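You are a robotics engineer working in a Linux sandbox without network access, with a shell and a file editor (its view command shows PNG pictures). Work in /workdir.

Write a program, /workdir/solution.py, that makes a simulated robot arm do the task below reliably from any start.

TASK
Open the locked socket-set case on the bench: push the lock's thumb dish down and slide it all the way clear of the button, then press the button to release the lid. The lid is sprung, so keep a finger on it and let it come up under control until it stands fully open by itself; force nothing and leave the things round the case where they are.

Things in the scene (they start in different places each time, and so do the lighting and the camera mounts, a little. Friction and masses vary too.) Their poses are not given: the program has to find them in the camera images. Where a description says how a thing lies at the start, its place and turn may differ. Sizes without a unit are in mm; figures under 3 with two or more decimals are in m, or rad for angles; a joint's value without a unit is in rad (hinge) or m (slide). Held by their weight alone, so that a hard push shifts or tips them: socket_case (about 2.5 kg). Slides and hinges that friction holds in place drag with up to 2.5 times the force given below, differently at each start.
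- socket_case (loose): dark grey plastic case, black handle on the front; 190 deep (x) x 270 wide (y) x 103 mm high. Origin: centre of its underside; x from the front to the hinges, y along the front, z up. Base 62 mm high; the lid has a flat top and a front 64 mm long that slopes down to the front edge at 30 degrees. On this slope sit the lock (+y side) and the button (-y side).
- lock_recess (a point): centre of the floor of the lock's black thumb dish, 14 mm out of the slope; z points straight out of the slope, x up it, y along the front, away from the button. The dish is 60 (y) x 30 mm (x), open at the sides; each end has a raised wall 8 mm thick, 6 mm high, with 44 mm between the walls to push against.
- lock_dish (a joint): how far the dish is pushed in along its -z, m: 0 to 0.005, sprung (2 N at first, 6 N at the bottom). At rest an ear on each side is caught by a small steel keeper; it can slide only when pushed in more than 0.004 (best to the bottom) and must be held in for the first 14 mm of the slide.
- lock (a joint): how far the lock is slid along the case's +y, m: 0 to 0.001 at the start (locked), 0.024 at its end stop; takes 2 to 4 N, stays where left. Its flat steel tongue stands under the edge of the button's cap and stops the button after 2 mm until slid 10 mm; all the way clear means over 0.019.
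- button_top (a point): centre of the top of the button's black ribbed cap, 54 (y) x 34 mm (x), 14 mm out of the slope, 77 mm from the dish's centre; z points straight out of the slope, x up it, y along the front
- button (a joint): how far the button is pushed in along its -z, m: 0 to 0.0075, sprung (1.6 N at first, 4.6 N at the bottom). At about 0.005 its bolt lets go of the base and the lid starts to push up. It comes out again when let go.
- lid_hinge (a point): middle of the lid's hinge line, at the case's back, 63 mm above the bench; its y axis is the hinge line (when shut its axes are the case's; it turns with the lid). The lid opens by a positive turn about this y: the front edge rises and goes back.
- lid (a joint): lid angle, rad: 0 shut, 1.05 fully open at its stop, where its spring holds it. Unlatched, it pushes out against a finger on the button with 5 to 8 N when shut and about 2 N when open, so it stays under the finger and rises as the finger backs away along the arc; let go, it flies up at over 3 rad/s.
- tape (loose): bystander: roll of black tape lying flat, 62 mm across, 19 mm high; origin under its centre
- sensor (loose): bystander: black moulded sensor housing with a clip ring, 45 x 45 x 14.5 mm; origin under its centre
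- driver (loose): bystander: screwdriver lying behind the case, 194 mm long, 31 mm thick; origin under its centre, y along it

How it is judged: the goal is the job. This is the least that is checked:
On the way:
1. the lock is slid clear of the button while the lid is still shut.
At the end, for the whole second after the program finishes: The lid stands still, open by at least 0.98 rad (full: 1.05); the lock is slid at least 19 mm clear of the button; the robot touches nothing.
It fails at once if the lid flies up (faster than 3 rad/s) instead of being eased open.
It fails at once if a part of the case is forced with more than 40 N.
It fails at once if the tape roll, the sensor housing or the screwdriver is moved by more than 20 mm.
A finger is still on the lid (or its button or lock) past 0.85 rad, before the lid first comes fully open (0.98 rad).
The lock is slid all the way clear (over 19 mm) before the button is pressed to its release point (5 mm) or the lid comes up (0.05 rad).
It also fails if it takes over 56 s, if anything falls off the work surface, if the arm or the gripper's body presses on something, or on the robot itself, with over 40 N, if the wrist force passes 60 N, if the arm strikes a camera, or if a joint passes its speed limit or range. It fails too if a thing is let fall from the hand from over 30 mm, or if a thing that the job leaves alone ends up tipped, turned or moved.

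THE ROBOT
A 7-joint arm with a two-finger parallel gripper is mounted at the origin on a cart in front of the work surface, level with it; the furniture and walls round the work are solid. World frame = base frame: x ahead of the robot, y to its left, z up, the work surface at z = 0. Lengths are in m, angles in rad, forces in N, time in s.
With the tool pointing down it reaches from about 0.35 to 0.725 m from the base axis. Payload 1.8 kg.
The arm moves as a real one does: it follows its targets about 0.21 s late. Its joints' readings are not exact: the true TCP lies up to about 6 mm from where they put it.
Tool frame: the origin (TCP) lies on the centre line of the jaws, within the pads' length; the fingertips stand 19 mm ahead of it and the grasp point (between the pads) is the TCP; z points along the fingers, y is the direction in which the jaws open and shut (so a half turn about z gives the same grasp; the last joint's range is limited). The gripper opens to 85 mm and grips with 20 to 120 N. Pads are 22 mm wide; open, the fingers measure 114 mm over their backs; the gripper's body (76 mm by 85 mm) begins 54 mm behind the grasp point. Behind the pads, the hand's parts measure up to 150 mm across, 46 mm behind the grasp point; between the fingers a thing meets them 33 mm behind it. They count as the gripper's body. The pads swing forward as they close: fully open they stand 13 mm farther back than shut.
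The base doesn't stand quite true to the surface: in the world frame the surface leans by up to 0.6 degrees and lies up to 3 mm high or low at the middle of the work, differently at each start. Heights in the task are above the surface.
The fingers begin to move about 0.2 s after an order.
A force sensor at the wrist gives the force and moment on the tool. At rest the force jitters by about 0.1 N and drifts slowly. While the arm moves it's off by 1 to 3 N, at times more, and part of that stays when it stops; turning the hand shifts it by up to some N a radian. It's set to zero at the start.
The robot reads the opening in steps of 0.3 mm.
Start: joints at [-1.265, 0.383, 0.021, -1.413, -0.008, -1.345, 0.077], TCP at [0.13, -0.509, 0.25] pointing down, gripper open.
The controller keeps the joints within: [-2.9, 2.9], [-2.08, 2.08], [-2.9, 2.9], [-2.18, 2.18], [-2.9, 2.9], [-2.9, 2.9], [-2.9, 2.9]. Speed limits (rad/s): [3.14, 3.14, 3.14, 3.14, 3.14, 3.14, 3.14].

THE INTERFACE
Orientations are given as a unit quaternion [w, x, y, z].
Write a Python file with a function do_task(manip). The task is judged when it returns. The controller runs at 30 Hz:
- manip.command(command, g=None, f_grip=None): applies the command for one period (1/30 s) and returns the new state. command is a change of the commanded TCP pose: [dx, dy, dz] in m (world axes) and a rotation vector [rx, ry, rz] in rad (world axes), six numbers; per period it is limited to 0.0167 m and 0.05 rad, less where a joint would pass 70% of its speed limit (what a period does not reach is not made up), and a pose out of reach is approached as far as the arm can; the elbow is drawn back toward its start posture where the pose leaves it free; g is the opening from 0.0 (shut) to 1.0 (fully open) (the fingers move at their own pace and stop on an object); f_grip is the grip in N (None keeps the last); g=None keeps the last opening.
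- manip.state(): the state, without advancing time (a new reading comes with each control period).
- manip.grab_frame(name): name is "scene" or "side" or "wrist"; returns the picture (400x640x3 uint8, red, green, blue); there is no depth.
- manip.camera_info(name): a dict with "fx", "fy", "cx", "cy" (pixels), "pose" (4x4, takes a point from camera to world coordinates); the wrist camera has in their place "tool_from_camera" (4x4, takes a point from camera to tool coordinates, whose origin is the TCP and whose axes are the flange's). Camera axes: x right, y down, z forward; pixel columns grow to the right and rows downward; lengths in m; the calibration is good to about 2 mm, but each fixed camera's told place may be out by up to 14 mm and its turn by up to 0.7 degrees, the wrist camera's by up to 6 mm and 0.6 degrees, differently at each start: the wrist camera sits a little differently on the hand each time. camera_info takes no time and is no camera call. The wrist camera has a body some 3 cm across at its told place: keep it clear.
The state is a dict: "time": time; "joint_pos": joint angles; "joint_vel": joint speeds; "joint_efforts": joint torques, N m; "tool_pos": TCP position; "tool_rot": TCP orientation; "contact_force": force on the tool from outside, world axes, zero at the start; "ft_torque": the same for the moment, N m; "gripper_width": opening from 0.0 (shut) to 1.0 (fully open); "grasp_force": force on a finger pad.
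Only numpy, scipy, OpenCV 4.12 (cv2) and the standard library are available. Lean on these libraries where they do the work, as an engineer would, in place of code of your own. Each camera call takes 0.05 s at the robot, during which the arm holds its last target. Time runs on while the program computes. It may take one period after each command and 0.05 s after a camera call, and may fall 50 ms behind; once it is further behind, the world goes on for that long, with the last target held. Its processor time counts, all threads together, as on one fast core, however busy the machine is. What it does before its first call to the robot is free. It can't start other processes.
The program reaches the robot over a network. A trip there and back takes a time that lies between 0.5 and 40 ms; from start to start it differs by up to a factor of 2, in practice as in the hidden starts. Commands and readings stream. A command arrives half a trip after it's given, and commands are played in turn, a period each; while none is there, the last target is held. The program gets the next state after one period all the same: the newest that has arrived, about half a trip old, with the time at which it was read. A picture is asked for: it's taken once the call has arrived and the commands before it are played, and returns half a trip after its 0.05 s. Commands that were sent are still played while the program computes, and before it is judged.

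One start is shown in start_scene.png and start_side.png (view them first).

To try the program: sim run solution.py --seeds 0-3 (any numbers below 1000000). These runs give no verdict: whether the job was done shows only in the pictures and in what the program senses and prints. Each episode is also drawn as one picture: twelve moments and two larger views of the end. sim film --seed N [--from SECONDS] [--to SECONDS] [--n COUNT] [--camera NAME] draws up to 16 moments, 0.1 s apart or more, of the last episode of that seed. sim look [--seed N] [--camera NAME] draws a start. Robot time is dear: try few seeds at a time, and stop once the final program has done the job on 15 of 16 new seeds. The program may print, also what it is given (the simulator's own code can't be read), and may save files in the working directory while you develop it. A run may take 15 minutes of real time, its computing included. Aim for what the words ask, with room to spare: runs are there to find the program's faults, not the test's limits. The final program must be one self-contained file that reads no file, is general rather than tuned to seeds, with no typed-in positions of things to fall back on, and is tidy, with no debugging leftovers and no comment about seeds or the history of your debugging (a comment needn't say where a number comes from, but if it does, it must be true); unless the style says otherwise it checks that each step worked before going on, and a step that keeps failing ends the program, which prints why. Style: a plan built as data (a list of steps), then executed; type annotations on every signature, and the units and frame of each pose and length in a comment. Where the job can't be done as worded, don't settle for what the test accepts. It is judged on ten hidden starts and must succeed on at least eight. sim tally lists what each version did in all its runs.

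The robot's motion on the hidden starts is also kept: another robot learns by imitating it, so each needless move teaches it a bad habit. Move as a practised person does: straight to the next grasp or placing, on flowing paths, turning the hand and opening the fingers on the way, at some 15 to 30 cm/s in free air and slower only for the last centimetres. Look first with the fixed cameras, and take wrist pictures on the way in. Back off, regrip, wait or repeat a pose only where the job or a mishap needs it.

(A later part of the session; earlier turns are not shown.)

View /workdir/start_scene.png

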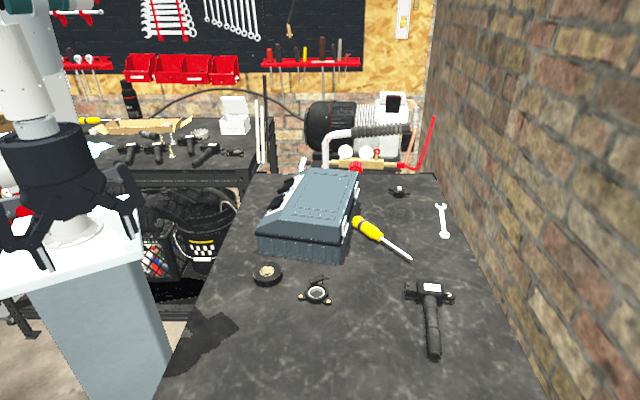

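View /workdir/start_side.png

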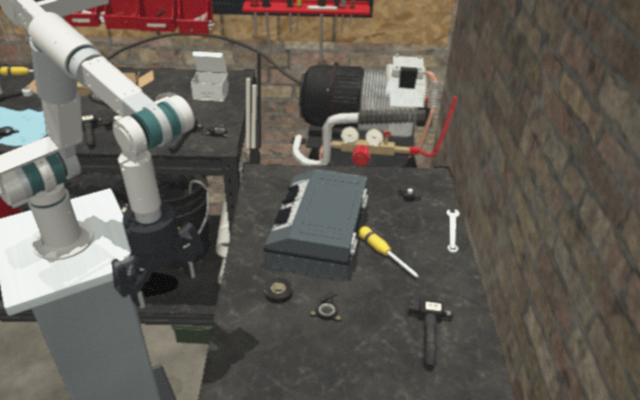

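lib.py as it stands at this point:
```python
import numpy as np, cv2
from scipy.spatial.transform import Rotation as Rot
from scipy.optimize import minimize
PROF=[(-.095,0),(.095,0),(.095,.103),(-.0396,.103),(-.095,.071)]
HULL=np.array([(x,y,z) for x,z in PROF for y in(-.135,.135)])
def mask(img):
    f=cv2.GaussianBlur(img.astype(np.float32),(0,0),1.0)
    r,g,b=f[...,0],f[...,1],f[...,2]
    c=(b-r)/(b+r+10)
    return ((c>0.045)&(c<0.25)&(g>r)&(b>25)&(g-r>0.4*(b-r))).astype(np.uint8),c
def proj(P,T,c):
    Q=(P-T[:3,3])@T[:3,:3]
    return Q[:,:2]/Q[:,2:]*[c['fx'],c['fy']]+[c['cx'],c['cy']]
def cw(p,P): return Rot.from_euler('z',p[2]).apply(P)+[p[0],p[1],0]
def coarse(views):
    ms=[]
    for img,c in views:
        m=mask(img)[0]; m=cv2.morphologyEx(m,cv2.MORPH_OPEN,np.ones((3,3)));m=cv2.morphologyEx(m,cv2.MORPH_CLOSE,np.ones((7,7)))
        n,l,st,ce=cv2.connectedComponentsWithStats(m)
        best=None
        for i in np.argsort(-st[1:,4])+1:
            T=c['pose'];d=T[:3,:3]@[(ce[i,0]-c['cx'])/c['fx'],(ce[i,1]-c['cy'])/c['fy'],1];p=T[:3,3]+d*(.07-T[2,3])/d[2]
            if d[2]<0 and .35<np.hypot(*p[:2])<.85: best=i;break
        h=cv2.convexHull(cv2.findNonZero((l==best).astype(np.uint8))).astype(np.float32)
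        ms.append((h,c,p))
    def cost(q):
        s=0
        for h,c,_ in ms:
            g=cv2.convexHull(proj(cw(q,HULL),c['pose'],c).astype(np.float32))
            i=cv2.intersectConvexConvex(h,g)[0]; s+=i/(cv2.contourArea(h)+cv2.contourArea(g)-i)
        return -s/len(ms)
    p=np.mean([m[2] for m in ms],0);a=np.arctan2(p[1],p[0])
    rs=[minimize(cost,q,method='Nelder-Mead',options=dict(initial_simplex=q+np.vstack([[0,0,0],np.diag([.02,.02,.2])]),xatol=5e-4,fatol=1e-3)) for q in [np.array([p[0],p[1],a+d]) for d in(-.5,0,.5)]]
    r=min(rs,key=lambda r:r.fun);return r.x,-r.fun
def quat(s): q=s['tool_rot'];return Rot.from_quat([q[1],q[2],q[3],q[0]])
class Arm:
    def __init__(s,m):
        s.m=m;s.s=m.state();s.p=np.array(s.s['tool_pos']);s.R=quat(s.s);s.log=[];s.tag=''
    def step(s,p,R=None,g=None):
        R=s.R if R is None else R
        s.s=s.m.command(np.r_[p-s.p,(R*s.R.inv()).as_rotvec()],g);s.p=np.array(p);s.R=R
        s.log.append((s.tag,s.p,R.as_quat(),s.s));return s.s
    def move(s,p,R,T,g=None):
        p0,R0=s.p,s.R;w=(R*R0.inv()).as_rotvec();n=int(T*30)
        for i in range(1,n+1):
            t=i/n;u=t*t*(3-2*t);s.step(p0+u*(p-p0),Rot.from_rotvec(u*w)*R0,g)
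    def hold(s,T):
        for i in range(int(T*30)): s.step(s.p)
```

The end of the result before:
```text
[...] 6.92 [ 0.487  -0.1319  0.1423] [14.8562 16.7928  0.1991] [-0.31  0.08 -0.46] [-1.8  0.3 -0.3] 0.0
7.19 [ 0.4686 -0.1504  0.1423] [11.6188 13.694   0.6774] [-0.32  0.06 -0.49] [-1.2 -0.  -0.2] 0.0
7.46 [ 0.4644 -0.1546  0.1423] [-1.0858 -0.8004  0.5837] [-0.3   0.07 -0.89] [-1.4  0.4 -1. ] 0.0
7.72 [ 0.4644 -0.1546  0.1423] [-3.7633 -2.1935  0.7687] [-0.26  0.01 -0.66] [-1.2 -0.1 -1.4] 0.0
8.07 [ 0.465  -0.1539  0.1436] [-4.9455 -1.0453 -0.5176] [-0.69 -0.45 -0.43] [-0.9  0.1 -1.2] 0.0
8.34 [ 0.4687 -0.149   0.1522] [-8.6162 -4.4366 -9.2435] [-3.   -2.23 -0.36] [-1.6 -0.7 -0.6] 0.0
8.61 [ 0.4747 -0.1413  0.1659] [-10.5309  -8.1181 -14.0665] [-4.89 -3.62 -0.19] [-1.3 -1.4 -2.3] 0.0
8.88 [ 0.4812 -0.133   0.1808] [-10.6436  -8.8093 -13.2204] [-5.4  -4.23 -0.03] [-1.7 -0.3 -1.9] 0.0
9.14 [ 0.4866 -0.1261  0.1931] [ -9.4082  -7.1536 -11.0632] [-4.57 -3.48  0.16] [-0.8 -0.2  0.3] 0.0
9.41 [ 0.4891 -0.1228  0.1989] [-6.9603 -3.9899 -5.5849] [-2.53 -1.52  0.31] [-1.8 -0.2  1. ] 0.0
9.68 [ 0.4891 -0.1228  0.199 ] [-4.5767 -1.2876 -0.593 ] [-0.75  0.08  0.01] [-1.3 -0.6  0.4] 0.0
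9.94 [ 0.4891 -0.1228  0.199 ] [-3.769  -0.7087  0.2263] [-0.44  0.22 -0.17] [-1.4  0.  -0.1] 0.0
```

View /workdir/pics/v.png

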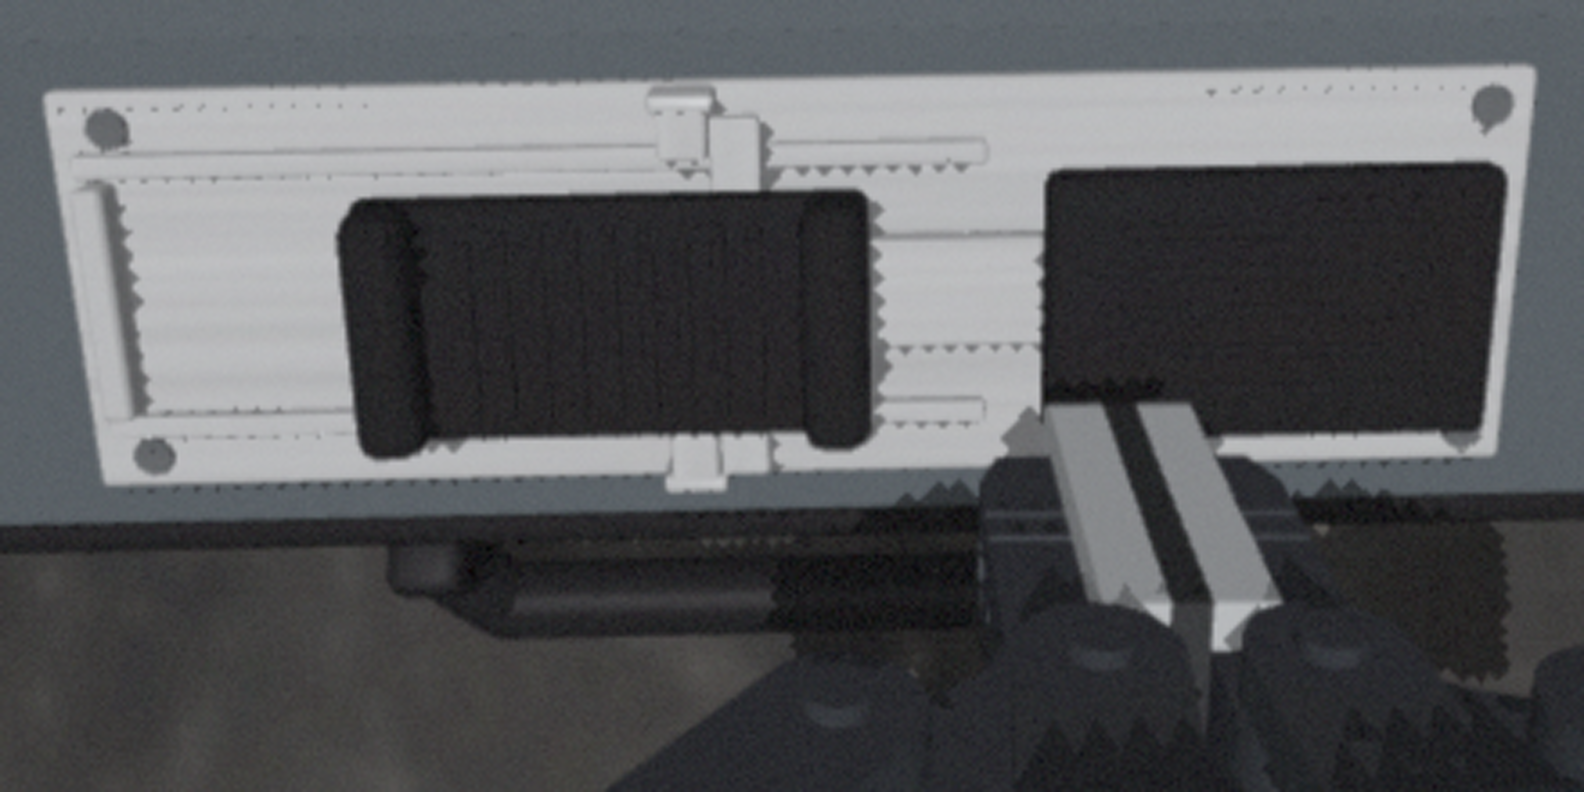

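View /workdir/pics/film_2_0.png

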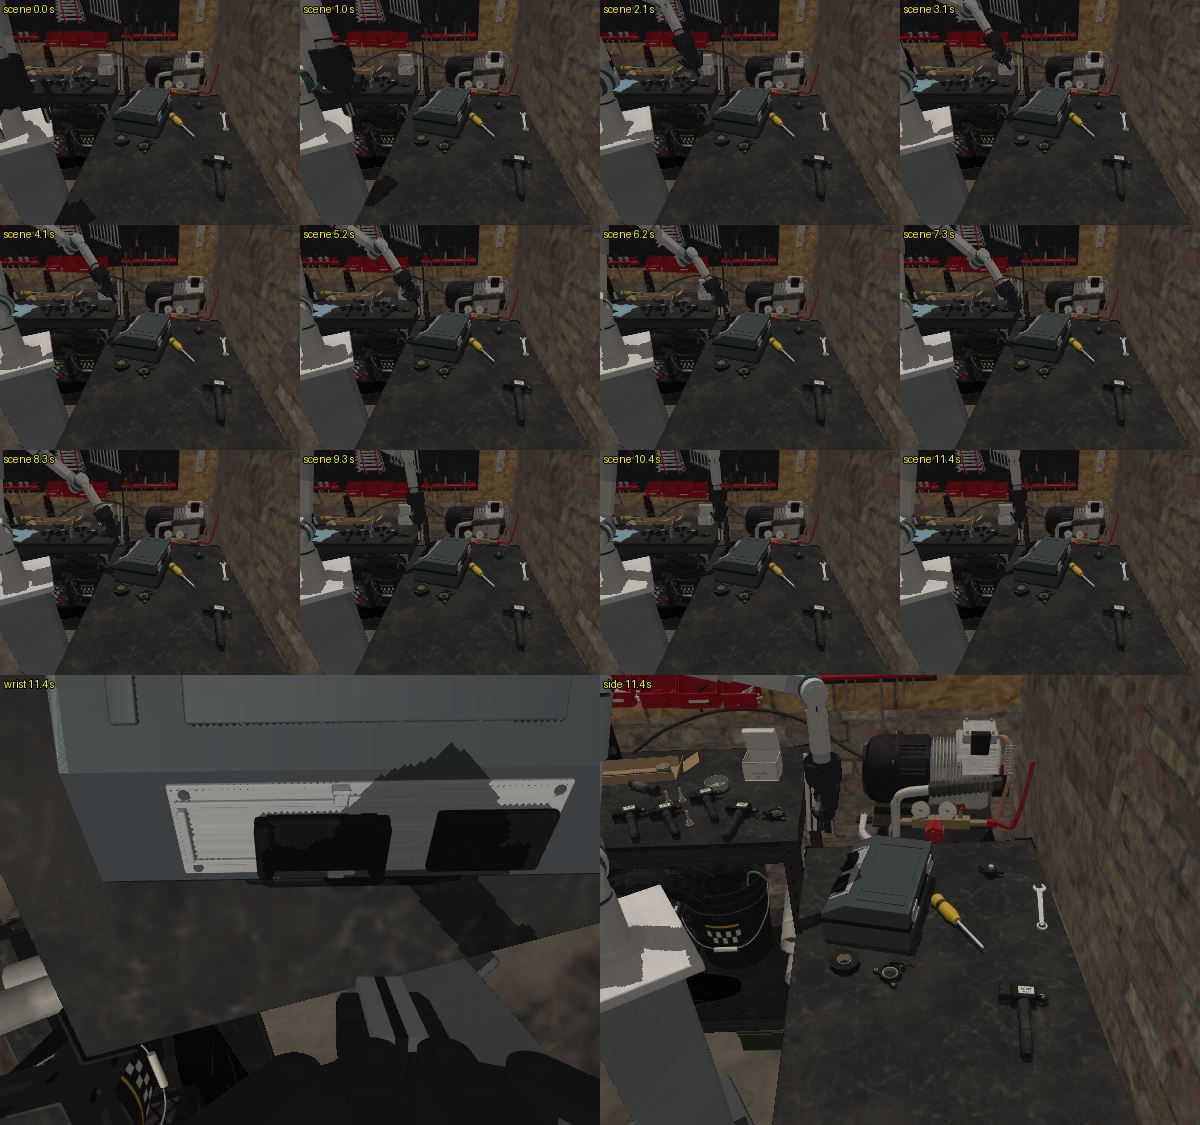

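```bash
cd /workdir; mkdir -p L; for s in 4 5 6 7 8 9 10 11; do for c in scene side; do f=$(sim look --seed $s --camera $c | awk '{print $2}'); mv $f L/${c}_$s.png; done; done
python3 - <<'E'
import cv2,numpy as np
rows=[]
for c in['scene','side']:
  A=[];B=[]
  for s in range(4,12):
    I=cv2.imread(f'L/{c}_{s}.png')[110:320,210:420];f=cv2.GaussianBlur(I.astype(np.float32),(0,0),1.2)
    ch=np.log((f[...,0]+f[...,1]+10)/(2*f[...,2]+10));ch-=np.median(ch)
    A.append(I);B.append(cv2.applyColorMap(np.clip(ch*500+60,0,255).astype(np.uint8),cv2.COLORMAP_TURBO))
  rows+=[np.hstack(A),np.hstack(B)]
cv2.imwrite('pics/v.png',np.vstack(rows))
import pickle
D=pickle.load(open('d/p1_0.pk','rb'))
cv2.imwrite('pics/v2.png',np.hstack([cv2.resize(D['w'][k][0][255:355,345:455,::-1],None,fx=7,fy=7,interpolation=cv2.INTER_CUBIC) for k in(0,4)]))
E
```

View /workdir/pics/v.png

View /workdir/pics/v2.png

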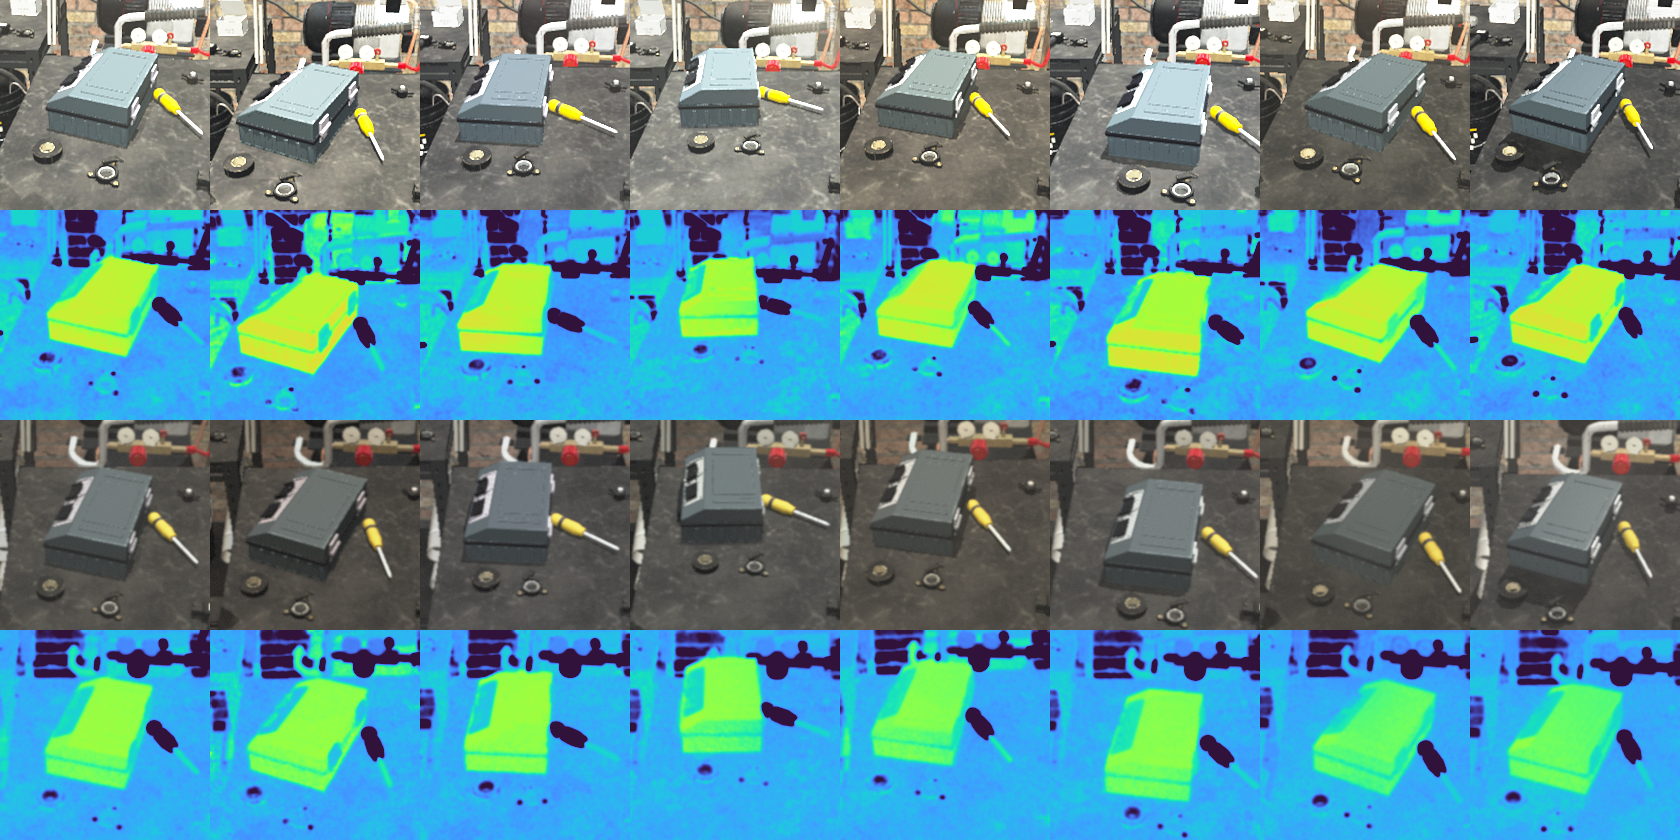

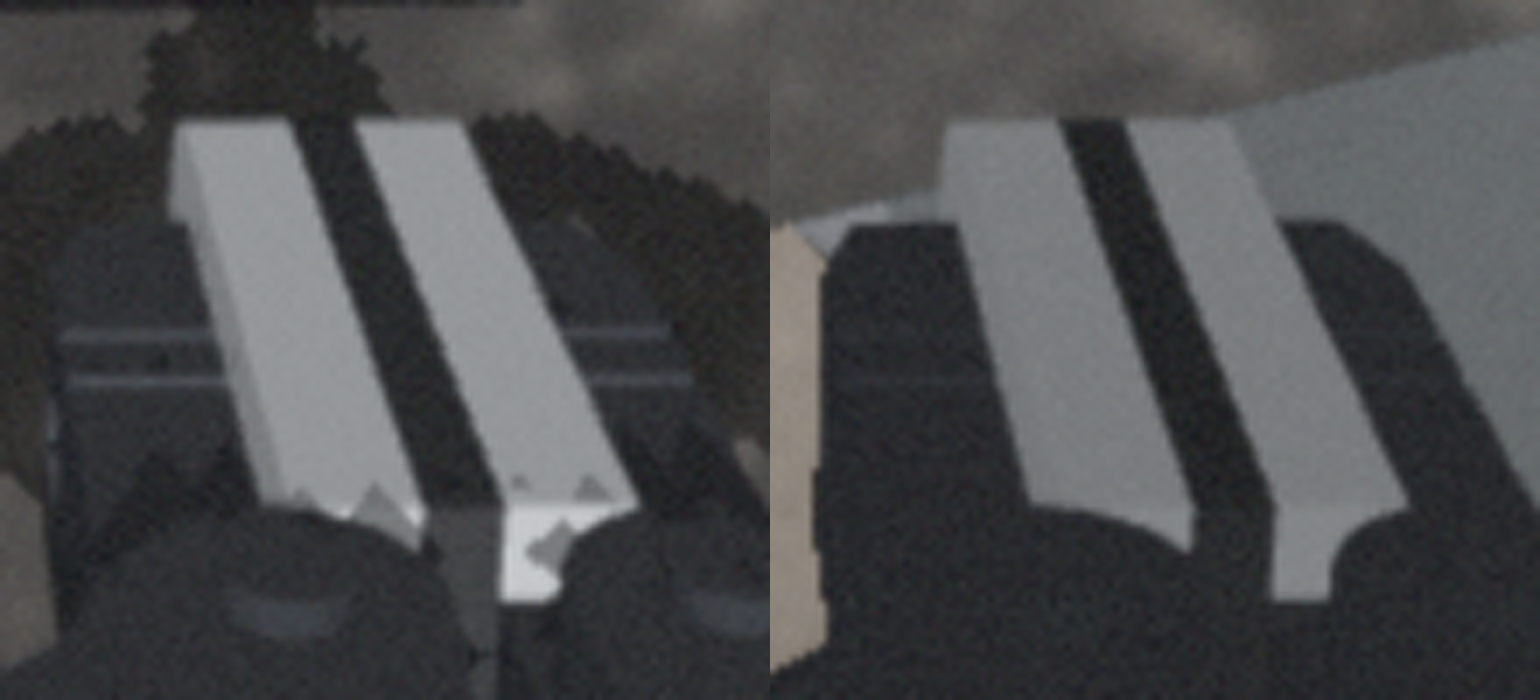

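```bash
cd /workdir; cat > g.py <<'E'
from lib import *
import pickle
from scipy.optimize import least_squares
np.set_printoptions(precision=2,suppress=True,linewidth=200)
D=pickle.load(open('d/p1_0.pk','rb'));c=D['wi'];T=c['tool_from_camera']
P=np.array([[11,-7.5,19],[11,7.5,19],[11,-1.5,19],[11,1.5,19],[11,-1.5,-18.5],[11,1.5,-18.5],[11,7.5,-18.5],[-11,1.5,-18.5]])*1e-3
obs=np.array([[178,121],[464,121],[291,121],[355,121],[426,505],[503,505],[638,505],[500,603]])/7+[345,255]-.5
print(np.c_[proj(P,T,c),obs])
def f(v):
    Q=P.copy();Q[[0,1,6],1]=np.sign(Q[[0,1,6],1])*v[3]*1e-3;Q[[2,3,4,5,7],1]=np.sign(Q[[2,3,4,5,7],1])*v[4]*1e-3
    return (proj(Q-v[:3]*1e-3,T,c)-obs).ravel()
r=least_squares(f,[0,0,0,7,1.5]);print(r.x,r.fun)
# dish + button
S=Rot.from_euler('y',-30,degrees=True)
def box(hx,y0,y1,z0,z1,r):
    a=np.linspace(0,np.pi/2,4);o=[]
    for sx in(-1,1):
      for sy,y in((-1,y0),(1,y1)):
        for z in(z0,z1):
          o+=[(sx*(hx-r+r*np.cos(t)),y+sy*(-r+r*np.sin(t)),z) for t in a]
    return np.array(o)*1e-3
A=np.arange(16)*np.pi/8;U=np.c_[np.cos(A),np.sin(A)]
V=[]
for I,s in D['w']:
    g=cv2.GaussianBlur(cv2.cvtColor(I,cv2.COLOR_RGB2GRAY),(0,0),.7)
    n,l,st,ce=cv2.connectedComponentsWithStats((g<(50 if len(V)==4 else 100)).astype(np.uint8))
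    b=[i for i in range(1,n) if 2000<st[i,4]<15000 and st[i,4]>.75*st[i,2]*st[i,3]];b.sort(key=lambda i:ce[i,0])
    W=np.eye(4);W[:3,:3]=quat(s).as_matrix();W[:3,3]=s['tool_pos'];T2=T.copy();T2[:3,3]+=r.x[:3]*1e-3
    print([(st[i],np.median(g[l==i])) for i in b])
    V.append((W@T2,[(cv2.findNonZero((l==i).astype(np.uint8))[:,0]@U.T).max(0)+.5 for i in b]))
def res(q,g,v):
    M=[np.vstack([box(15,-30,30,-g[0],0,g[3]),box(15,-30,30,0,6-g[4],g[3]),box(15-g[4],-30+g[4],30-g[4],0,6,g[3])])+[0,q[4],0],box(17,-27,27,-g[1],0,g[2])+[0,-.077,0]]
    return np.concatenate([(proj((Rot.from_euler('z',q[3])*S).apply(m)+q[:3],v[0],c)@U.T).max(0)-h for m,h in zip(M,v[1])])
q0=np.r_[cw(D['q'],np.array([-.0743,.01,.099])),D['q'][2],0]
V=[v for v in V if len(v[1])==2]
R=least_squares(lambda x:np.concatenate([res(x[5+5*i:10+5*i],x[:5],v) for i,v in enumerate(V)]),np.r_[4,4,2,2,1,np.tile(q0,len(V))],x_scale='jac')
print(R.x[:5]);print(R.x[5:].reshape(-1,5)*1e3);print(R.fun.reshape(-1,16))
print(Rot.from_euler('z',-D['q'][2]).apply(R.x[5:8]-[*D['q'][:2],0])*1e3)
E
python3 g.py
```

```text
[[361.43 253.39 369.93 271.79]
 [404.73 253.43 410.79 271.79]
 [378.75 253.41 386.07 271.79]
 [387.41 253.42 395.21 271.79]
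 [397.19 309.71 405.36 326.64]
 [408.48 309.72 416.36 326.64]
 [431.05 309.74 435.64 326.64]
 [403.78 379.46 415.93 340.64]]
[ 40.77 -16.41 -64.86  11.06   2.88] [  2.43   4.67   4.72   4.71   2.23   4.68   4.34   4.69  -3.92 -11.21  -1.56 -11.2   -1.92 -11.19  -4.29  18.39]
[(array([ 287,  159,   92,   49, 4059], dtype=int32), np.float64(46.0)), (array([ 407,  155,   84,   51, 3974], dtype=int32), np.float64(45.0))]
[(array([ 277,  179,  117,   61, 6331], dtype=int32), np.float64(42.0)), (array([ 428,  174,  105,   63, 6131], dtype=int32), np.float64(42.0))]
[(array([ 549,  203,   91,   77, 6431], dtype=int32), np.float64(37.0))]
[(array([ 174,  212,  149,   76, 9948], dtype=int32), np.float64(38.0))]
[(array([ 435,  121,  120,   56, 5614], dtype=int32), np.float64(31.0))]
[3.66 1.75 2.1  2.05 1.43]
[[ 529.07 -129.63  171.08 -777.92    0.84]
 [ 529.16 -129.08  172.81 -772.75    0.78]]
[[-0.05  0.21  0.09 -0.26 -0.78  0.15  0.43  0.02  0.33 -0.56 -0.35  0.26 -0.2   0.05 -0.39  0.23]
 [ 0.22  0.08 -0.02 -0.49  0.05  0.22 -0.04  0.23 -0.11  0.1  -0.04  0.04 -0.   -0.25  0.21  0.1 ]
 [-0.47 -0.    0.64  0.18 -0.8   0.42  0.06 -0.29 -0.09 -0.32  0.02  0.3   0.13 -0.01 -0.75  0.18]
 [ 0.84 -0.1  -0.23 -0.61 -0.27  0.38  0.36  0.13  0.43 -0.3  -0.23 -0.15  0.42 -0.02 -0.17  0.2 ]]
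[-71.19  23.36 171.08]
```

```bash
cd /workdir; sed -i 's/return (proj(Q-v\[:3\]\*1e-3,T,c)-obs).ravel()/return (proj(Q-v[:3]*1e-3,T,c)-obs)[:7].ravel()/; s/else 100/else 85/' g.py; python3 g.py | tail -n +9;  sed 's/T2\[:3,3\]+=r.x\[:3\]\*1e-3/pass/' g.py > g2.py; python3 g2.py | tail -n +15
```

```text
[ 12.55  -5.08 -11.66   7.67   1.68] [ 0.58 -0.08  0.14 -0.05  0.22 -0.07 -0.07 -0.06 -0.64  0.06 -0.4   0.07  0.35  0.08]
[(array([ 287,  160,   91,   48, 3987], dtype=int32), np.float64(46.0)), (array([ 408,  155,   82,   50, 3899], dtype=int32), np.float64(45.0))]
[(array([ 277,  180,  116,   59, 6245], dtype=int32), np.float64(42.0)), (array([ 428,  174,  105,   62, 6056], dtype=int32), np.float64(42.0))]
[(array([ 550,  204,   90,   75, 6342], dtype=int32), np.float64(37.0))]
[(array([ 174,  213,  148,   74, 9813], dtype=int32), np.float64(38.0))]
[(array([ 435,  121,  120,   56, 5614], dtype=int32), np.float64(31.0))]
[1.15 1.27 1.95 1.59 1.11]
[[ 522.41 -140.66  107.67 -774.89    1.78]
 [ 522.46 -139.88  110.87 -775.98    1.44]]
[[ 0.34  0.01 -0.16 -0.11 -0.82  0.17  0.39  0.19 -0.   -0.5  -0.2  -0.04 -0.03 -0.18 -0.08 -0.19]
 [ 0.6  -0.02 -0.06 -0.74  0.51  0.16  0.06  0.    0.3  -0.33  0.32  0.17  0.05 -0.26  0.01  0.21]
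 [ 0.01 -0.16  0.21  0.14 -0.59  0.28  0.48 -0.06 -0.32 -0.24  0.    0.19  0.23 -0.12 -0.16 -0.01]
 [ 0.39 -0.64  0.04 -0.4   0.2   0.29 -0.02  0.15  0.05 -0.4   0.11 -0.03 -0.03  0.02  0.16  0.15]]
[-68.11  10.86 107.67]
[1.15 1.27 1.95 1.59 1.11]
[[ 515.25 -140.65   91.3  -774.89    1.78]
 [ 515.24 -139.94   94.53 -775.98    1.44]]
[[ 0.34  0.01 -0.16 -0.11 -0.82  0.17  0.39  0.19 -0.   -0.5  -0.2  -0.04 -0.03 -0.18 -0.08 -0.19]
 [ 0.6  -0.02 -0.06 -0.74  0.51  0.16  0.06  0.    0.3  -0.33  0.32  0.17  0.05 -0.26  0.01  0.21]
 [ 0.01 -0.16  0.21  0.14 -0.59  0.28  0.48 -0.06 -0.32 -0.24  0.    0.19  0.23 -0.12 -0.16 -0.01]
 [ 0.39 -0.64  0.04 -0.4   0.2   0.29 -0.02  0.15  0.05 -0.4   0.11 -0.03 -0.03  0.02  0.16  0.15]]
[-73.18   5.8   91.3 ]
```

```bash
cd /workdir; cat > fk.py <<'E'
from lib import *
import pickle,itertools
D=pickle.load(open('d/p1_0.pk','rb'))
L=[l[3] for l in D['log'][::5]]
best=[]
for sg in itertools.product([1,-1],repeat=4):
    A=[];b=[];e=0
    for s in L:
        q=s['joint_pos']*[1,1,sg[0],sg[1],sg[2],sg[3],1];R=Rot.identity();cols=[[0,0,1]]
        for i,ax in enumerate('zyzyzyz'):
            R=R*Rot.from_euler(ax,q[i])
            if i in(1,3,5): cols.append(R.apply([0,0,1]))
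        A.append(np.array(cols).T);b.append(s['tool_pos'])
    x,r,*_=np.linalg.lstsq(np.vstack(A),np.concatenate(b),rcond=None);best.append((r[0],sg,x))
r,sg,x=min(best,key=lambda t:t[0]);print(r,sg,x)
for r,z,t in[(.45,.12,15),(.48,.12,15),(.43,.23,15),(.66,.25,0),(.70,.26,0),(.70,.31,0),(.70,.26,10),(.725,.1,0)]:
    w=np.array([r-x[3]*np.sin(np.radians(t)),z+x[3]*np.cos(np.radians(t))-x[0]]);print(r,z,t,np.arccos((w@w-x[1]**2-x[2]**2)/(2*x[1]*x[2])))
E
python3 fk.py
```

```text
0.027400691060762195 (1, -1, 1, -1) [0.32655424 0.41374682 0.36620137 0.36986313]
0.45 0.12 15 2.115691169092499
0.48 0.12 15 2.0322073235304488
0.43 0.23 15 1.9981117774293955
0.66 0.25 0 0.7757084681166728
0.7 0.26 0 0.4198890560589563
0.7 0.31 0 nan
0.7 0.26 10 0.9034840797798973
0.725 0.1 0 0.6519830898033379
/workdir/fk.py:17: RuntimeWarning: invalid value encountered in arccos
  w=np.array([r-x[3]*np.sin(np.radians(t)),z+x[3]*np.cos(np.radians(t))-x[0]]);print(r,z,t,np.arccos((w@w-x[1]**2-x[2]**2)/(2*x[1]*x[2])))
```

```bash
cd /workdir; cat > solution.py <<'E'
"""Unlock the socket-set case, press its button and ease the sprung lid open.

The shut gripper is used as one finger throughout. Units are m, rad, N and s. Frames:
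  world  the robot's base frame, z up
  case   centre of the case's underside; x towards the hinges, y along the front, z up
  panel  centre of the button's top; x up the slope, y towards the lock, z out of the slope
  tool   the TCP; z along the fingers, x towards the wrist camera
"""
from __future__ import annotations

from dataclasses import dataclass, replace
from typing import Any, Callable, Sequence

import cv2
import numpy as np
from scipy.interpolate import CubicHermiteSpline
from scipy.ndimage import map_coordinates
from scipy.optimize import least_squares, minimize
from scipy.spatial.transform import Rotation, Slerp

Array = np.ndarray
X, Y, Z = np.eye(3)
STILL = np.zeros(3)                 # m/s, no velocity

# The robot
PERIOD = 1 / 30                     # s
LAG = 0.21                          # s by which the arm follows its targets
EXPOSURE = 0.05                     # s, one camera call
TIP_AHEAD = 0.019                   # m, tool z of the fingertips
TIP_HALF_WIDTH = 0.011              # m, along tool x
TIP_HALF_THICKNESS = 0.0075         # m, along tool y, both pads together
SEAM_HALF_WIDTH = 0.0016            # m, along tool y: the dark rubber between the shut pads

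# The case
SLOPE = np.radians(30)
CASE_PROFILE = [(-0.095, 0.0), (0.095, 0.0), (0.095, 0.103), (-0.0396, 0.103), (-0.095, 0.071)]  # m, case x, z
CASE_CORNERS = np.array([(x, y, z) for x, z in CASE_PROFILE for y in (-0.135, 0.135)])  # m, case frame
BUTTON_IN_CASE = np.array([-0.074, -0.062, 0.099])  # m, case frame
HINGE_IN_CASE = np.array([0.095, 0.0, 0.063])       # m, case frame
DISH_Y = 0.077                      # m, panel y of the dish's centre when locked
DISH_HALF_LENGTH = 0.030            # m, along panel y
DISH_WALL = 0.022                   # m, along panel y from the dish's centre to a wall
BUTTON_HALF_LENGTH = 0.027          # m, along panel y
DISH_STROKE = 0.005                 # m
LOCK_STROKE = 0.024                 # m
LOCK_CLEAR = 0.019                  # m
BUTTON_STROKE = 0.0075              # m
LID_OPEN = 1.05                     # rad

# The moves
LEAN_SHUT = np.radians(15)          # fingers' lean from the vertical towards the hinges, lid shut
LEAN_OPEN = np.radians(5)           # the same with the lid open
VIEW_HEIGHT = 0.115                 # m, fingertip to dish for the wrist picture
VIEW_SPEED = 0.09                   # m/s while that picture is taken
TRAVEL_SPEED = 0.23                 # m/s, mean over the way in
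WALL_GAP = 0.003                    # m, left between finger and dish wall on landing


class StepFailed(Exception):
    """A step's check did not pass; the message says why."""


# ---------------------------------------------------------------- geometry

@dataclass(frozen=True)
class Panel:
    """Pose of the panel frame with the lid shut."""
    origin: Array                   # m, world
    yaw: float                      # rad, the case's turn about world z

    def rotation(self, lid: float = 0.0) -> Rotation:
        """World from panel, with the lid at the given angle (rad)."""
        return Rotation.from_euler("ZY", [self.yaw, lid - SLOPE])

    def to_world(self, points: Array, lid: float = 0.0) -> Array:
        """Panel points (m) in the world (m), with the lid at the given angle (rad)."""
        arm = HINGE_IN_CASE - BUTTON_IN_CASE
        swing = arm - Rotation.from_euler("y", lid).apply(arm)
        return self.origin + Rotation.from_euler("z", self.yaw).apply(swing) + self.rotation(lid).apply(points)

    def hand(self, lean: float) -> Rotation:
        """World from tool, for fingers that lean (rad) from the vertical towards the hinges."""
        return Rotation.from_euler("ZYX", [self.yaw, -lean, np.pi])

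    def tcp_over(self, point: Array, lean: float = LEAN_SHUT, lid: float = 0.0) -> Array:
        """TCP (m, world) that centres the fingertip over a panel point (m), its lower edge level with it."""
        rise = TIP_HALF_WIDTH * abs(np.sin(SLOPE - lid - lean))
        return self.to_world(point + rise * Z, lid) - self.hand(lean).apply(TIP_AHEAD * Z)


@dataclass(frozen=True)
class View:
    """A picture with its calibration."""
    image: Array                    # rows x columns x RGB
    info: dict[str, Any]            # focal lengths and centre, pixels
    pose: Array                     # 4x4, world from camera, m

    def project(self, points: Array) -> Array:
        """Pixels (column, row) of world points (m)."""
        local = (points - self.pose[:3, 3]) @ self.pose[:3, :3]
        return local[..., :2] / local[..., 2:] * [self.info["fx"], self.info["fy"]] + [self.info["cx"], self.info["cy"]]

    def locate(self, pixel: Array, height: float) -> Array:
        """The world point (m) at the given world height (m) that shows at a pixel (column, row)."""
        ray = self.pose[:3, :3] @ [(pixel[0] - self.info["cx"]) / self.info["fx"],
                                   (pixel[1] - self.info["cy"]) / self.info["fy"], 1.0]
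        return self.pose[:3, 3] + ray * (height - self.pose[2, 3]) / min(ray[2], -1e-6)

    def grey(self) -> Array:
        """The picture's brightness, lightly smoothed."""
        return cv2.GaussianBlur(cv2.cvtColor(self.image, cv2.COLOR_RGB2GRAY).astype(np.float32), (0, 0), 0.8)

    def sample(self, layer: Array, points: Array) -> Array:
        """Values of a picture-sized layer where the world points (m) show."""
        return map_coordinates(layer, np.moveaxis(self.project(points), -1, 0)[::-1], order=1, mode="nearest")


# ---------------------------------------------------------------- the robot

class Arm:
    """Streams absolute TCP targets (m, world) to the robot and keeps the recent readings."""

    def __init__(self, manip: Any) -> None:
        self.manip = manip
        self.states = [manip.state()]
        self.target = self.position()               # m, world
        self.aim = self.orientation()               # world from tool
        self.velocity = STILL                       # m/s, world, of the target
        self.sent = [(self.states[0]["time"], self.target)]
        self.tare = np.zeros(3)                     # N, world

    def position(self, index: int = -1) -> Array:
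        """A TCP reading (m, world), by default the newest."""
        return np.array(self.states[index]["tool_pos"])

    def orientation(self, index: int = -1) -> Rotation:
        """A reading of world from tool, by default the newest."""
        return Rotation.from_quat(np.roll(self.states[index]["tool_rot"], -1))

    def force(self, periods: int = 2) -> Array:
        """Mean force on the tool (N, world) over the last periods."""
        return np.mean([state["contact_force"] for state in self.states[-periods:]], axis=0) - self.tare

    def zero_force(self) -> None:
        """Take the present force as that of free air."""
        self.tare = self.tare + self.force(6)

    def step(self, target: Array, aim: Rotation | None = None) -> None:
        """Command a TCP position (m, world) and orientation for one period, with the fingers shut."""
        aim = self.aim if aim is None else aim
        change = np.concatenate([target - self.target, (aim * self.aim.inv()).as_rotvec()])
        self.states.append(self.manip.command(change, g=0.0))
        self.target, self.aim, self.velocity = target, aim, change[:3] / PERIOD
        self.sent.append((self.states[-1]["time"], target))

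    def align_target(self) -> None:
        """Take the steady offset between targets and readings out of the stored targets."""
        times, targets = map(np.array, zip(*self.sent))
        state = self.states[-1]
        offset = state["tool_pos"] - np.array([np.interp(state["time"] - LAG, times, axis) for axis in targets.T])
        self.target = self.target + offset
        self.sent = list(zip(times, targets + offset))

    def glide(self, knots: Sequence[tuple[float, Array, Array]], aim: Rotation | None = None) -> None:
        """Flow through knots of (time from now in s, TCP in m, velocity in m/s; world), turning to aim."""
        times, points, velocities = zip((0.0, self.target, self.velocity), *knots)
        path = CubicHermiteSpline(times, points, velocities)
        turn = Slerp([0, 1], Rotation.concatenate([self.aim, self.aim if aim is None else aim]))
        for share in np.linspace(0, 1, round(times[-1] / PERIOD) + 1)[1:]:
            self.step(path(share * times[-1]), turn(ease(min(share / 0.85, 1.0))))

    def fixed_view(self, name: str) -> View:
        """A picture from a fixed camera."""
        info = self.manip.camera_info(name)
        return View(self.manip.grab_frame(name), info, np.array(info["pose"]))

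    def wrist_view(self) -> tuple[View, Array]:
        """A wrist picture, posed in the tool frame, and world from tool (4x4, m) when it was taken."""
        info = self.manip.camera_info("wrist")
        image = self.manip.grab_frame("wrist")
        self.states.append(self.manip.state())
        before, after = self.states[-2]["time"], self.states[-1]["time"]
        share = np.clip(1 - EXPOSURE / max(after - before, EXPOSURE), 0, 1)
        tool = np.eye(4)
        tool[:3, :3] = self.orientation().as_matrix()
        tool[:3, 3] = (1 - share) * self.position(-2) + share * self.position()
        return View(image, info, np.array(info["tool_from_camera"])), tool


def ease(share: float) -> float:
    """Smooth rise from 0 to 1."""
    return share * share * (3 - 2 * share)


# ---------------------------------------------------------------- vision

def case_colour(view: View) -> Array:
    """Mask of the pixels that are bluer than the bench by about as much as the case is."""
    red, green, blue = cv2.split(cv2.GaussianBlur(view.image.astype(np.float32), (0, 0), 1.2))
    blueness = np.log((blue + green + 10) / (2 * red + 10))
    rows, columns = blueness.shape
    middle = blueness[rows // 3: 5 * rows // 6: 2, columns // 3: 2 * columns // 3: 2]
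    bench, case = np.percentile(middle, [45, 93])
    mask = (blueness > bench + 0.55 * (case - bench)).astype(np.uint8)
    return cv2.morphologyEx(mask, cv2.MORPH_OPEN, np.ones((5, 5), np.uint8))


def case_outline(view: View) -> tuple[Array, Array] | None:
    """Convex outline (pixels) and rough centre (m, world) of the largest case-coloured patch in reach."""
    mask = cv2.morphologyEx(case_colour(view), cv2.MORPH_CLOSE, np.ones((7, 7), np.uint8))
    for contour in sorted(cv2.findContours(mask, cv2.RETR_EXTERNAL, cv2.CHAIN_APPROX_SIMPLE)[0],
                          key=cv2.contourArea, reverse=True):
        outline = cv2.convexHull(contour).astype(np.float32)
        left, top, width, height = cv2.boundingRect(contour)
        centre = view.locate(np.array([left + width / 2, top + height / 2]), CASE_CORNERS[:, 2].mean())
        if 0.4 < np.hypot(*centre[:2]) < 0.85 and centre[0] > 0.2:
            return outline, centre
    return None


def fit_case(view: View) -> tuple[Array, float]:
    """The case's (x, y in m, yaw in rad; world) from its outline, and the overlap of the fit (0 to 1)."""
    found = case_outline(view)
    if found is None:
        return np.zeros(3), 0.0
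    outline, centre = found

    def misfit(pose: Array) -> float:
        corners = Rotation.from_rotvec(pose[2] * Z).apply(CASE_CORNERS) + [pose[0], pose[1], 0.0]
        model = cv2.convexHull(view.project(corners).astype(np.float32))
        common = cv2.intersectConvexConvex(outline, model)[0]
        return 1 - common / (cv2.contourArea(outline) + cv2.contourArea(model) - common)

    facing_robot = np.arctan2(centre[1], centre[0])
    start = min((np.array([centre[0], centre[1], facing_robot + turn]) for turn in np.linspace(-0.8, 0.8, 9)), key=misfit)
    simplex = start + np.vstack([np.zeros(3), np.diag([0.02, 0.02, 0.2])])
    fit = minimize(misfit, start, method="Nelder-Mead", options={"initial_simplex": simplex, "xatol": 2e-3, "fatol": 2e-3})
    return fit.x, 1 - fit.fun


def correct_mount(view: View) -> Array:
    """Tool from camera (4x4, m), shifted so that the shut pads lie where the picture shows them.

    The view is posed in the tool frame. The pads show as two light strips with a dark seam between.
    """
    brightness = np.log(view.grey() + 5)
    tip = np.array([TIP_HALF_WIDTH, 0.0, TIP_AHEAD])            # m, tool: the tip's edge that faces the camera
    sight = tip - view.pose[:3, 3]
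    upward = np.cross(Y, sight) / np.linalg.norm(np.cross(Y, sight))
    offsets = np.arange(-0.011, 0.0111, 0.0004)                 # m

    def seam_contrast(points: Array) -> Array:
        beside = 2.2 * SEAM_HALF_WIDTH * Y
        pads = np.minimum(view.sample(brightness, points + beside), view.sample(brightness, points - beside))
        return pads - view.sample(brightness, points)

    shifts = offsets[:, None, None] * Y + offsets[None, :, None] * upward
    along = tip - np.linspace(0.001, 0.028, 10)[:, None] * Z
    beyond = tip + np.linspace(0.001, 0.004, 3)[:, None] * Z
    inside = seam_contrast(along + shifts[:, :, None])
    outside = np.maximum(seam_contrast(beyond + shifts[:, :, None]), 0)
    score = cv2.GaussianBlur(inside.mean(axis=2) + 0.5 * (inside[..., 0] - outside.mean(axis=2)), (0, 0), 1.5)
    best = np.unravel_index(score.argmax(), score.shape)
    if inside[best].mean() < 0.25:
        raise StepFailed("the shut fingertips do not show in the wrist picture")
    mount = view.pose.copy()
    mount[:3, 3] -= shifts[best]
    return mount


def rounded_block(half_x: float, half_y: float, heights: Sequence[float]) -> Array:
    """Points (m, panel axes, about the block's centre) round a block with rounded corners."""
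    radius = 0.002
    return np.array([(sx * (half_x - radius + radius * np.cos(a)), sy * (half_y - radius + radius * np.sin(a)), z)
                     for sx in (-1, 1) for sy in (-1, 1) for z in heights for a in np.linspace(0, np.pi / 2, 3)])


BUTTON_SHAPE = rounded_block(0.017, BUTTON_HALF_LENGTH, (-0.002, 0.0))                  # m, panel frame
DISH_SHAPE = rounded_block(0.015, DISH_HALF_LENGTH, (-0.002, 0.005)) + (DISH_Y + 0.0005) * Y  # m, panel frame
COMPASS = np.array([(np.cos(a), np.sin(a)) for a in np.arange(16) * np.pi / 8])         # directions in the picture


def fit_panel(view: View, guess: Panel) -> Panel:
    """The panel's pose from the outlines of the black button and dish on their steel plate."""
    grey = view.grey()
    shapes = (BUTTON_SHAPE, DISH_SHAPE)
    expected = [cv2.convexHull(view.project(guess.to_world(shape)).astype(np.float32)) for shape in shapes]
    left, top, width, height = cv2.boundingRect(np.vstack(expected))
    black = np.percentile(grey[max(top - 30, 0): top + height + 30, max(left - 30, 0): left + width + 30], 8)

    def misfit(pose: Array, extents: Array) -> Array:
        rotation = Panel(pose[:3], pose[3]).rotation()
        return np.concatenate([(view.project(pose[:3] + rotation.apply(shape)) @ COMPASS.T).max(axis=0)
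                               for shape in shapes]) - extents

    for ratio in (1.9, 1.5, 2.5, 1.25):
        mask = cv2.morphologyEx((grey < ratio * black).astype(np.uint8), cv2.MORPH_OPEN, np.ones((5, 5), np.uint8))
        patches = [contour[:, 0] for contour in cv2.findContours(mask, cv2.RETR_LIST, cv2.CHAIN_APPROX_SIMPLE)[0]
                   if 0.6 < cv2.contourArea(contour) / cv2.contourArea(expected[0]) < 1.6
                   and cv2.contourArea(contour) > 0.85 * cv2.contourArea(cv2.convexHull(contour))]
        patches.sort(key=lambda patch: np.linalg.norm(patch.mean(axis=0) - [left + width / 2, top + height / 2]))
        if len(patches) < 2:
            continue
        pair = sorted(patches[:2], key=lambda patch: -patch[:, 0].mean())   # the button shows on the right
        extents = np.concatenate([(patch @ COMPASS.T).max(axis=0) + 0.5 for patch in pair])
        fit = least_squares(misfit, np.append(guess.origin, guess.yaw), args=(extents,), x_scale="jac", xtol=1e-4, max_nfev=12)
        if np.sqrt(np.mean(fit.fun ** 2)) < 1.5 and abs(fit.x[2] - BUTTON_IN_CASE[2]) < 0.025:
            return Panel(fit.x[:3], fit.x[3])
    raise StepFailed("the lock and the button do not show in the wrist picture")


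def measure_lock(view: View, panel: Panel) -> float:
    """How far the lock is slid (m), from the bright gap between the button and the dish."""
    ys = np.arange(0.0, 0.11, 0.00025)                          # m, panel y
    lines = np.array([[(x, y, 0.0) for y in ys] for x in (0.006, 0.008, 0.010)])
    profile = np.median(view.sample(view.grey(), panel.to_world(lines.reshape(-1, 3))).reshape(3, -1), axis=0)
    bright = np.concatenate([[False], profile > 1.7 * np.percentile(profile, 15), [False]])
    runs = np.flatnonzero(np.diff(bright)).reshape(-1, 2) * (ys[1] - ys[0])
    gaps = [end - start for start, end in runs if abs(start - BUTTON_HALF_LENGTH) < 0.015]
    if not gaps:
        raise StepFailed("the gap between button and lock does not show in the wrist picture")
    return max(gaps) - (DISH_Y - DISH_HALF_LENGTH - BUTTON_HALF_LENGTH)


# ---------------------------------------------------------------- the steps

class Job:
    """The steps of the job and what they have found out so far."""
    panel: Panel
    mount: Array                    # 4x4, tool from wrist camera, m

    def __init__(self, manip: Any) -> None:
        self.arm = Arm(manip)
        self.slid = 0.0             # m, the lock's slide as last seen

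    def normal(self) -> Array:
        """Unit vector (world) out of the shut lid's slope."""
        return self.panel.rotation().apply(Z)

    def dish_spot(self) -> Array:
        """Where the finger lands in the dish (m, panel): beside the wall that it will push."""
        return np.array([-0.004, DISH_Y + self.slid + DISH_WALL - TIP_HALF_THICKNESS - WALL_GAP, 0.0])

    def find_case(self) -> None:
        fits = [fit_case(self.arm.fixed_view(name)) for name in ("scene", "side")]
        print(fits)
        poses = [pose for pose, overlap in fits if overlap > max(0.8, max(fit[1] for fit in fits) - 0.06)]
        if not poses:
            raise StepFailed("neither fixed camera shows the case")
        x, y, yaw = np.mean(poses, axis=0)
        self.panel = Panel(Rotation.from_euler("z", yaw).apply(BUTTON_IN_CASE) + [x, y, 0.0], yaw)

    def find_lock(self) -> None:
        arm, hand = self.arm, self.panel.hand(LEAN_SHUT)
        forward = hand.apply(Z)
        goal = self.panel.tcp_over(self.dish_spot()) - VIEW_HEIGHT * forward
        duration = 0.5 + np.linalg.norm(goal - arm.target) / TRAVEL_SPEED
        arm.glide([(duration - 0.3, goal - 0.3 * VIEW_SPEED * forward, VIEW_SPEED * forward),
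                   (duration, goal, VIEW_SPEED * forward)], hand)
        arm.align_target()
        view, tool = arm.wrist_view()
        self.mount = correct_mount(view)
        old = self.panel
        self.panel = fit_panel(replace(view, pose=tool @ self.mount), self.panel)
        print('mount', (self.mount - view.pose)[:3, 3] * 1e3, 'panel', self.panel, (self.panel.origin - old.origin) * 1e3)

    def press(self, limit: float, depth: float) -> None:
        arm = self.arm
        for _ in range(int(depth / 0.006 / PERIOD)):
            arm.step(arm.target - self.normal() * 0.006 * PERIOD)
            if arm.force() @ self.normal() > limit:
                break
        for _ in range(15):
            arm.step(arm.target)

    def push_dish(self) -> None:
        arm = self.arm
        arm.glide([(1.1, self.panel.tcp_over(self.dish_spot() + 0.012 * Z), -0.006 * self.normal())], self.panel.hand(LEAN_SHUT))
        for _ in range(12):
            arm.step(arm.target - self.normal() * 0.006 * PERIOD)
        arm.zero_force()
        self.press(7.5, 0.03)
        depth = (arm.position() - self.panel.tcp_over(-DISH_STROKE * Z)) @ self.normal()
        print('depth', depth)
        self.panel = replace(self.panel, origin=self.panel.origin + depth * self.normal())

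    def slide_lock(self) -> None:
        arm, side = self.arm, self.panel.rotation().apply(Y)
        for _ in range(int(0.030 / 0.012 / PERIOD)):
            arm.step(arm.target + side * 0.012 * PERIOD + self.normal() * np.clip(arm.force() @ self.normal() - 10, -5, 5) * 0.0002 * PERIOD)
            if -arm.force() @ side > 14:
                break
        for _ in range(6):
            arm.step(arm.target)

    def cross_to_button(self) -> None:
        arm, panel = self.arm, self.panel
        side = panel.rotation().apply(Y)
        arm.glide([(0.35, arm.target + 0.018 * self.normal() - 0.006 * side, 0.06 * self.normal() - 0.06 * side),
                   (0.85, panel.tcp_over(np.array([0, 0.02, 0.02])), -0.13 * side)])
        view, tool = arm.wrist_view()
        self.slid = measure_lock(replace(view, pose=tool @ self.mount), panel)
        print('slid', self.slid)
        arm.glide([(0.5, panel.tcp_over(0.004 * Z), -0.006 * self.normal())])
        if self.slid < LOCK_CLEAR:
            raise StepFailed("lock not clear")

    def press_button(self) -> None:
        self.press(11, 0.0125)

    def raise_lid(self) -> None:
        arm, panel = self.arm, self.panel
        point = panel.rotation().inv().apply(arm.target - panel.tcp_over(np.zeros(3)))
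        for share in np.linspace(0, 1, 120)[1:]:
            lid = 1.2 * ease(share)
            lean = LEAN_SHUT + (LEAN_OPEN - LEAN_SHUT) * ease(share)
            arm.step(panel.tcp_over(point, lean, lid), panel.hand(lean))
        arm.glide([(0.7, arm.target + Rotation.from_euler("z", panel.yaw).apply([-0.04, 0, 0.04]), STILL)])
        for _ in range(10):
            arm.step(arm.target)
        arm.wrist_view(), arm.fixed_view("scene"), arm.fixed_view("side")


def do_task(manip: Any) -> None:
    job = Job(manip)
    for step in [job.find_case, job.find_lock, job.push_dish, job.slide_lock, job.cross_to_button, job.press_button, job.raise_lid]:
        step()
E
cat > harness.py <<'E'


# ---- development recorder
import pickle as _pk, os as _os, sys as _sys, time as _time
_real=do_task
class _Rec:
    def __init__(s,m): s.m=m;s.log=[];s.pics=[];s.job=None
    def who(s):
        f=_sys._getframe(2);n='';arm=None
        while f:
            o=f.f_locals.get('self',f.f_locals.get('job'))
            if isinstance(o,Job): n=f.f_code.co_name if f.f_code.co_name not in('do_task','execute') else n;s.job=o
            f=f.f_back
        return n
    def state(s): return s.m.state()
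    def camera_info(s,n): return s.m.camera_info(n)
    def command(s,c,g=None,f_grip=None):
        st=s.m.command(c,g,f_grip);w=s.who();j=s.job
        s.log.append((w,j.arm.target+c[:3],st,j.arm.tare,(j.panel.origin,j.panel.yaw)));return st
    def grab_frame(s,n):
        a=s.m.state();I=s.m.grab_frame(n);s.pics.append((n,s.who(),I,s.m.camera_info(n),a,s.m.state()));return I
def do_task(m):
    np.set_printoptions(precision=4,suppress=True,linewidth=160)
    r=_Rec(m)
    try: _real(r)
    finally:
        key='%.4f'%r.pics[0][3]['pose'][0][3]
        _pk.dump((r.log,r.pics),open('d/r_%s.pk'%key,'wb'));print('rec',key)
E
cat > go.sh <<'E'
cd /workdir; cat solution.py harness.py > dev.py; sim run dev.py --seeds $1
E
python3 - <<'E'
from solution import *
import pickle,time
np.set_printoptions(precision=4,suppress=True)
D=pickle.load(open('d/p1_0.pk','rb'))
for I,c in D['fix']: t=time.time();print(fit_case(View(I,c,c['pose'])),time.time()-t)
for s in range(4,12): print([ (lambda r:(r[0],round(r[1],3)))(fit_case(View(cv2.imread(f'L/{n}_{s}.png')[...,::-1].copy(),c,c['pose']))) for n,(I,c) in zip(['scene','side'],D['fix'])])
q=D['q'];g=Panel(Rotation.from_euler('z',q[2]).apply(BUTTON_IN_CASE)+[q[0],q[1],0],q[2]);print(g)
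for I,s in D['w']:
    v=View(I,D['wi'],D['wi']['tool_from_camera']);t=time.time();M=correct_mount(v);print((M-v.pose)[:3,3]*1e3,time.time()-t)
    W=np.eye(4);W[:3,:3]=Rotation.from_quat(np.roll(s['tool_rot'],-1)).as_matrix();W[:3,3]=s['tool_pos'];v=replace(v,pose=W@M);t=time.time()
    try: g2=fit_panel(v,g);print(g2,time.time()-t)
    except StepFailed as e: print(e)
    print(measure_lock(v,g2))
E
```

```text
(array([ 0.5605, -0.1957, -0.7631]), np.float64(0.934070638128053)) 0.04417848587036133
(array([ 0.5463, -0.2118, -0.7759]), np.float64(0.9509728790773081)) 0.025092124938964844
[(array([ 0.5518, -0.2384, -0.7952]), np.float64(0.929)), (array([ 0.537 , -0.2679, -0.8128]), np.float64(0.926))]
[(array([ 0.4975, -0.2842, -0.9156]), np.float64(0.946)), (array([ 0.5354, -0.2662, -0.9576]), np.float64(0.896))]
[(array([ 0.5085, -0.2351, -0.5753]), np.float64(0.937)), (array([ 0.536 , -0.2244, -0.6209]), np.float64(0.954))]
[(array([ 0.5431, -0.178 , -0.4995]), np.float64(0.917)), (array([ 0.5726, -0.1667, -0.5581]), np.float64(0.957))]
[(array([ 0.5263, -0.1989, -0.7072]), np.float64(0.929)), (array([ 0.543 , -0.1782, -0.7372]), np.float64(0.888))]
[(array([ 0.5338, -0.3241, -0.6728]), np.float64(0.957)), (array([ 0.5237, -0.3143, -0.7048]), np.float64(0.945))]
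[(array([ 0.5519, -0.2654, -0.9551]), np.float64(0.954)), (array([ 0.5595, -0.2981, -1.0191]), np.float64(0.961))]
[(array([ 0.5314, -0.2588, -0.8825]), np.float64(0.956)), (array([ 0.5215, -0.2753, -0.8954]), np.float64(0.904))]
Panel(origin=array([ 0.4668, -0.188 ,  0.099 ]), yaw=np.float64(-0.7847277406510378))
[ 6.0599 -2.6     2.615 ] 0.03482198715209961
Panel(origin=array([ 0.468 , -0.1972,  0.0946]), yaw=np.float64(-0.7773926044017603)) 0.017958641052246094
0.0010000000000000009
[ 6.0599 -2.6     2.615 ] 0.03669023513793945
Panel(origin=array([ 0.468 , -0.1971,  0.0964]), yaw=np.float64(-0.7767264621873435)) 0.014761686325073242
0.0002500000000000002
[ 6.0599 -2.6     2.615 ] 0.03879952430725098
the lock and the button do not show in the wrist picture
-0.0027500000000000024
[ 6.0599 -2.6     2.615 ] 0.03191685676574707
the lock and the button do not show in the wrist picture
0.0012500000000000011
[ 6.0599 -2.6     2.615 ] 0.032233476638793945
the lock and the button do not show in the wrist picture
0.0002500000000000002
```

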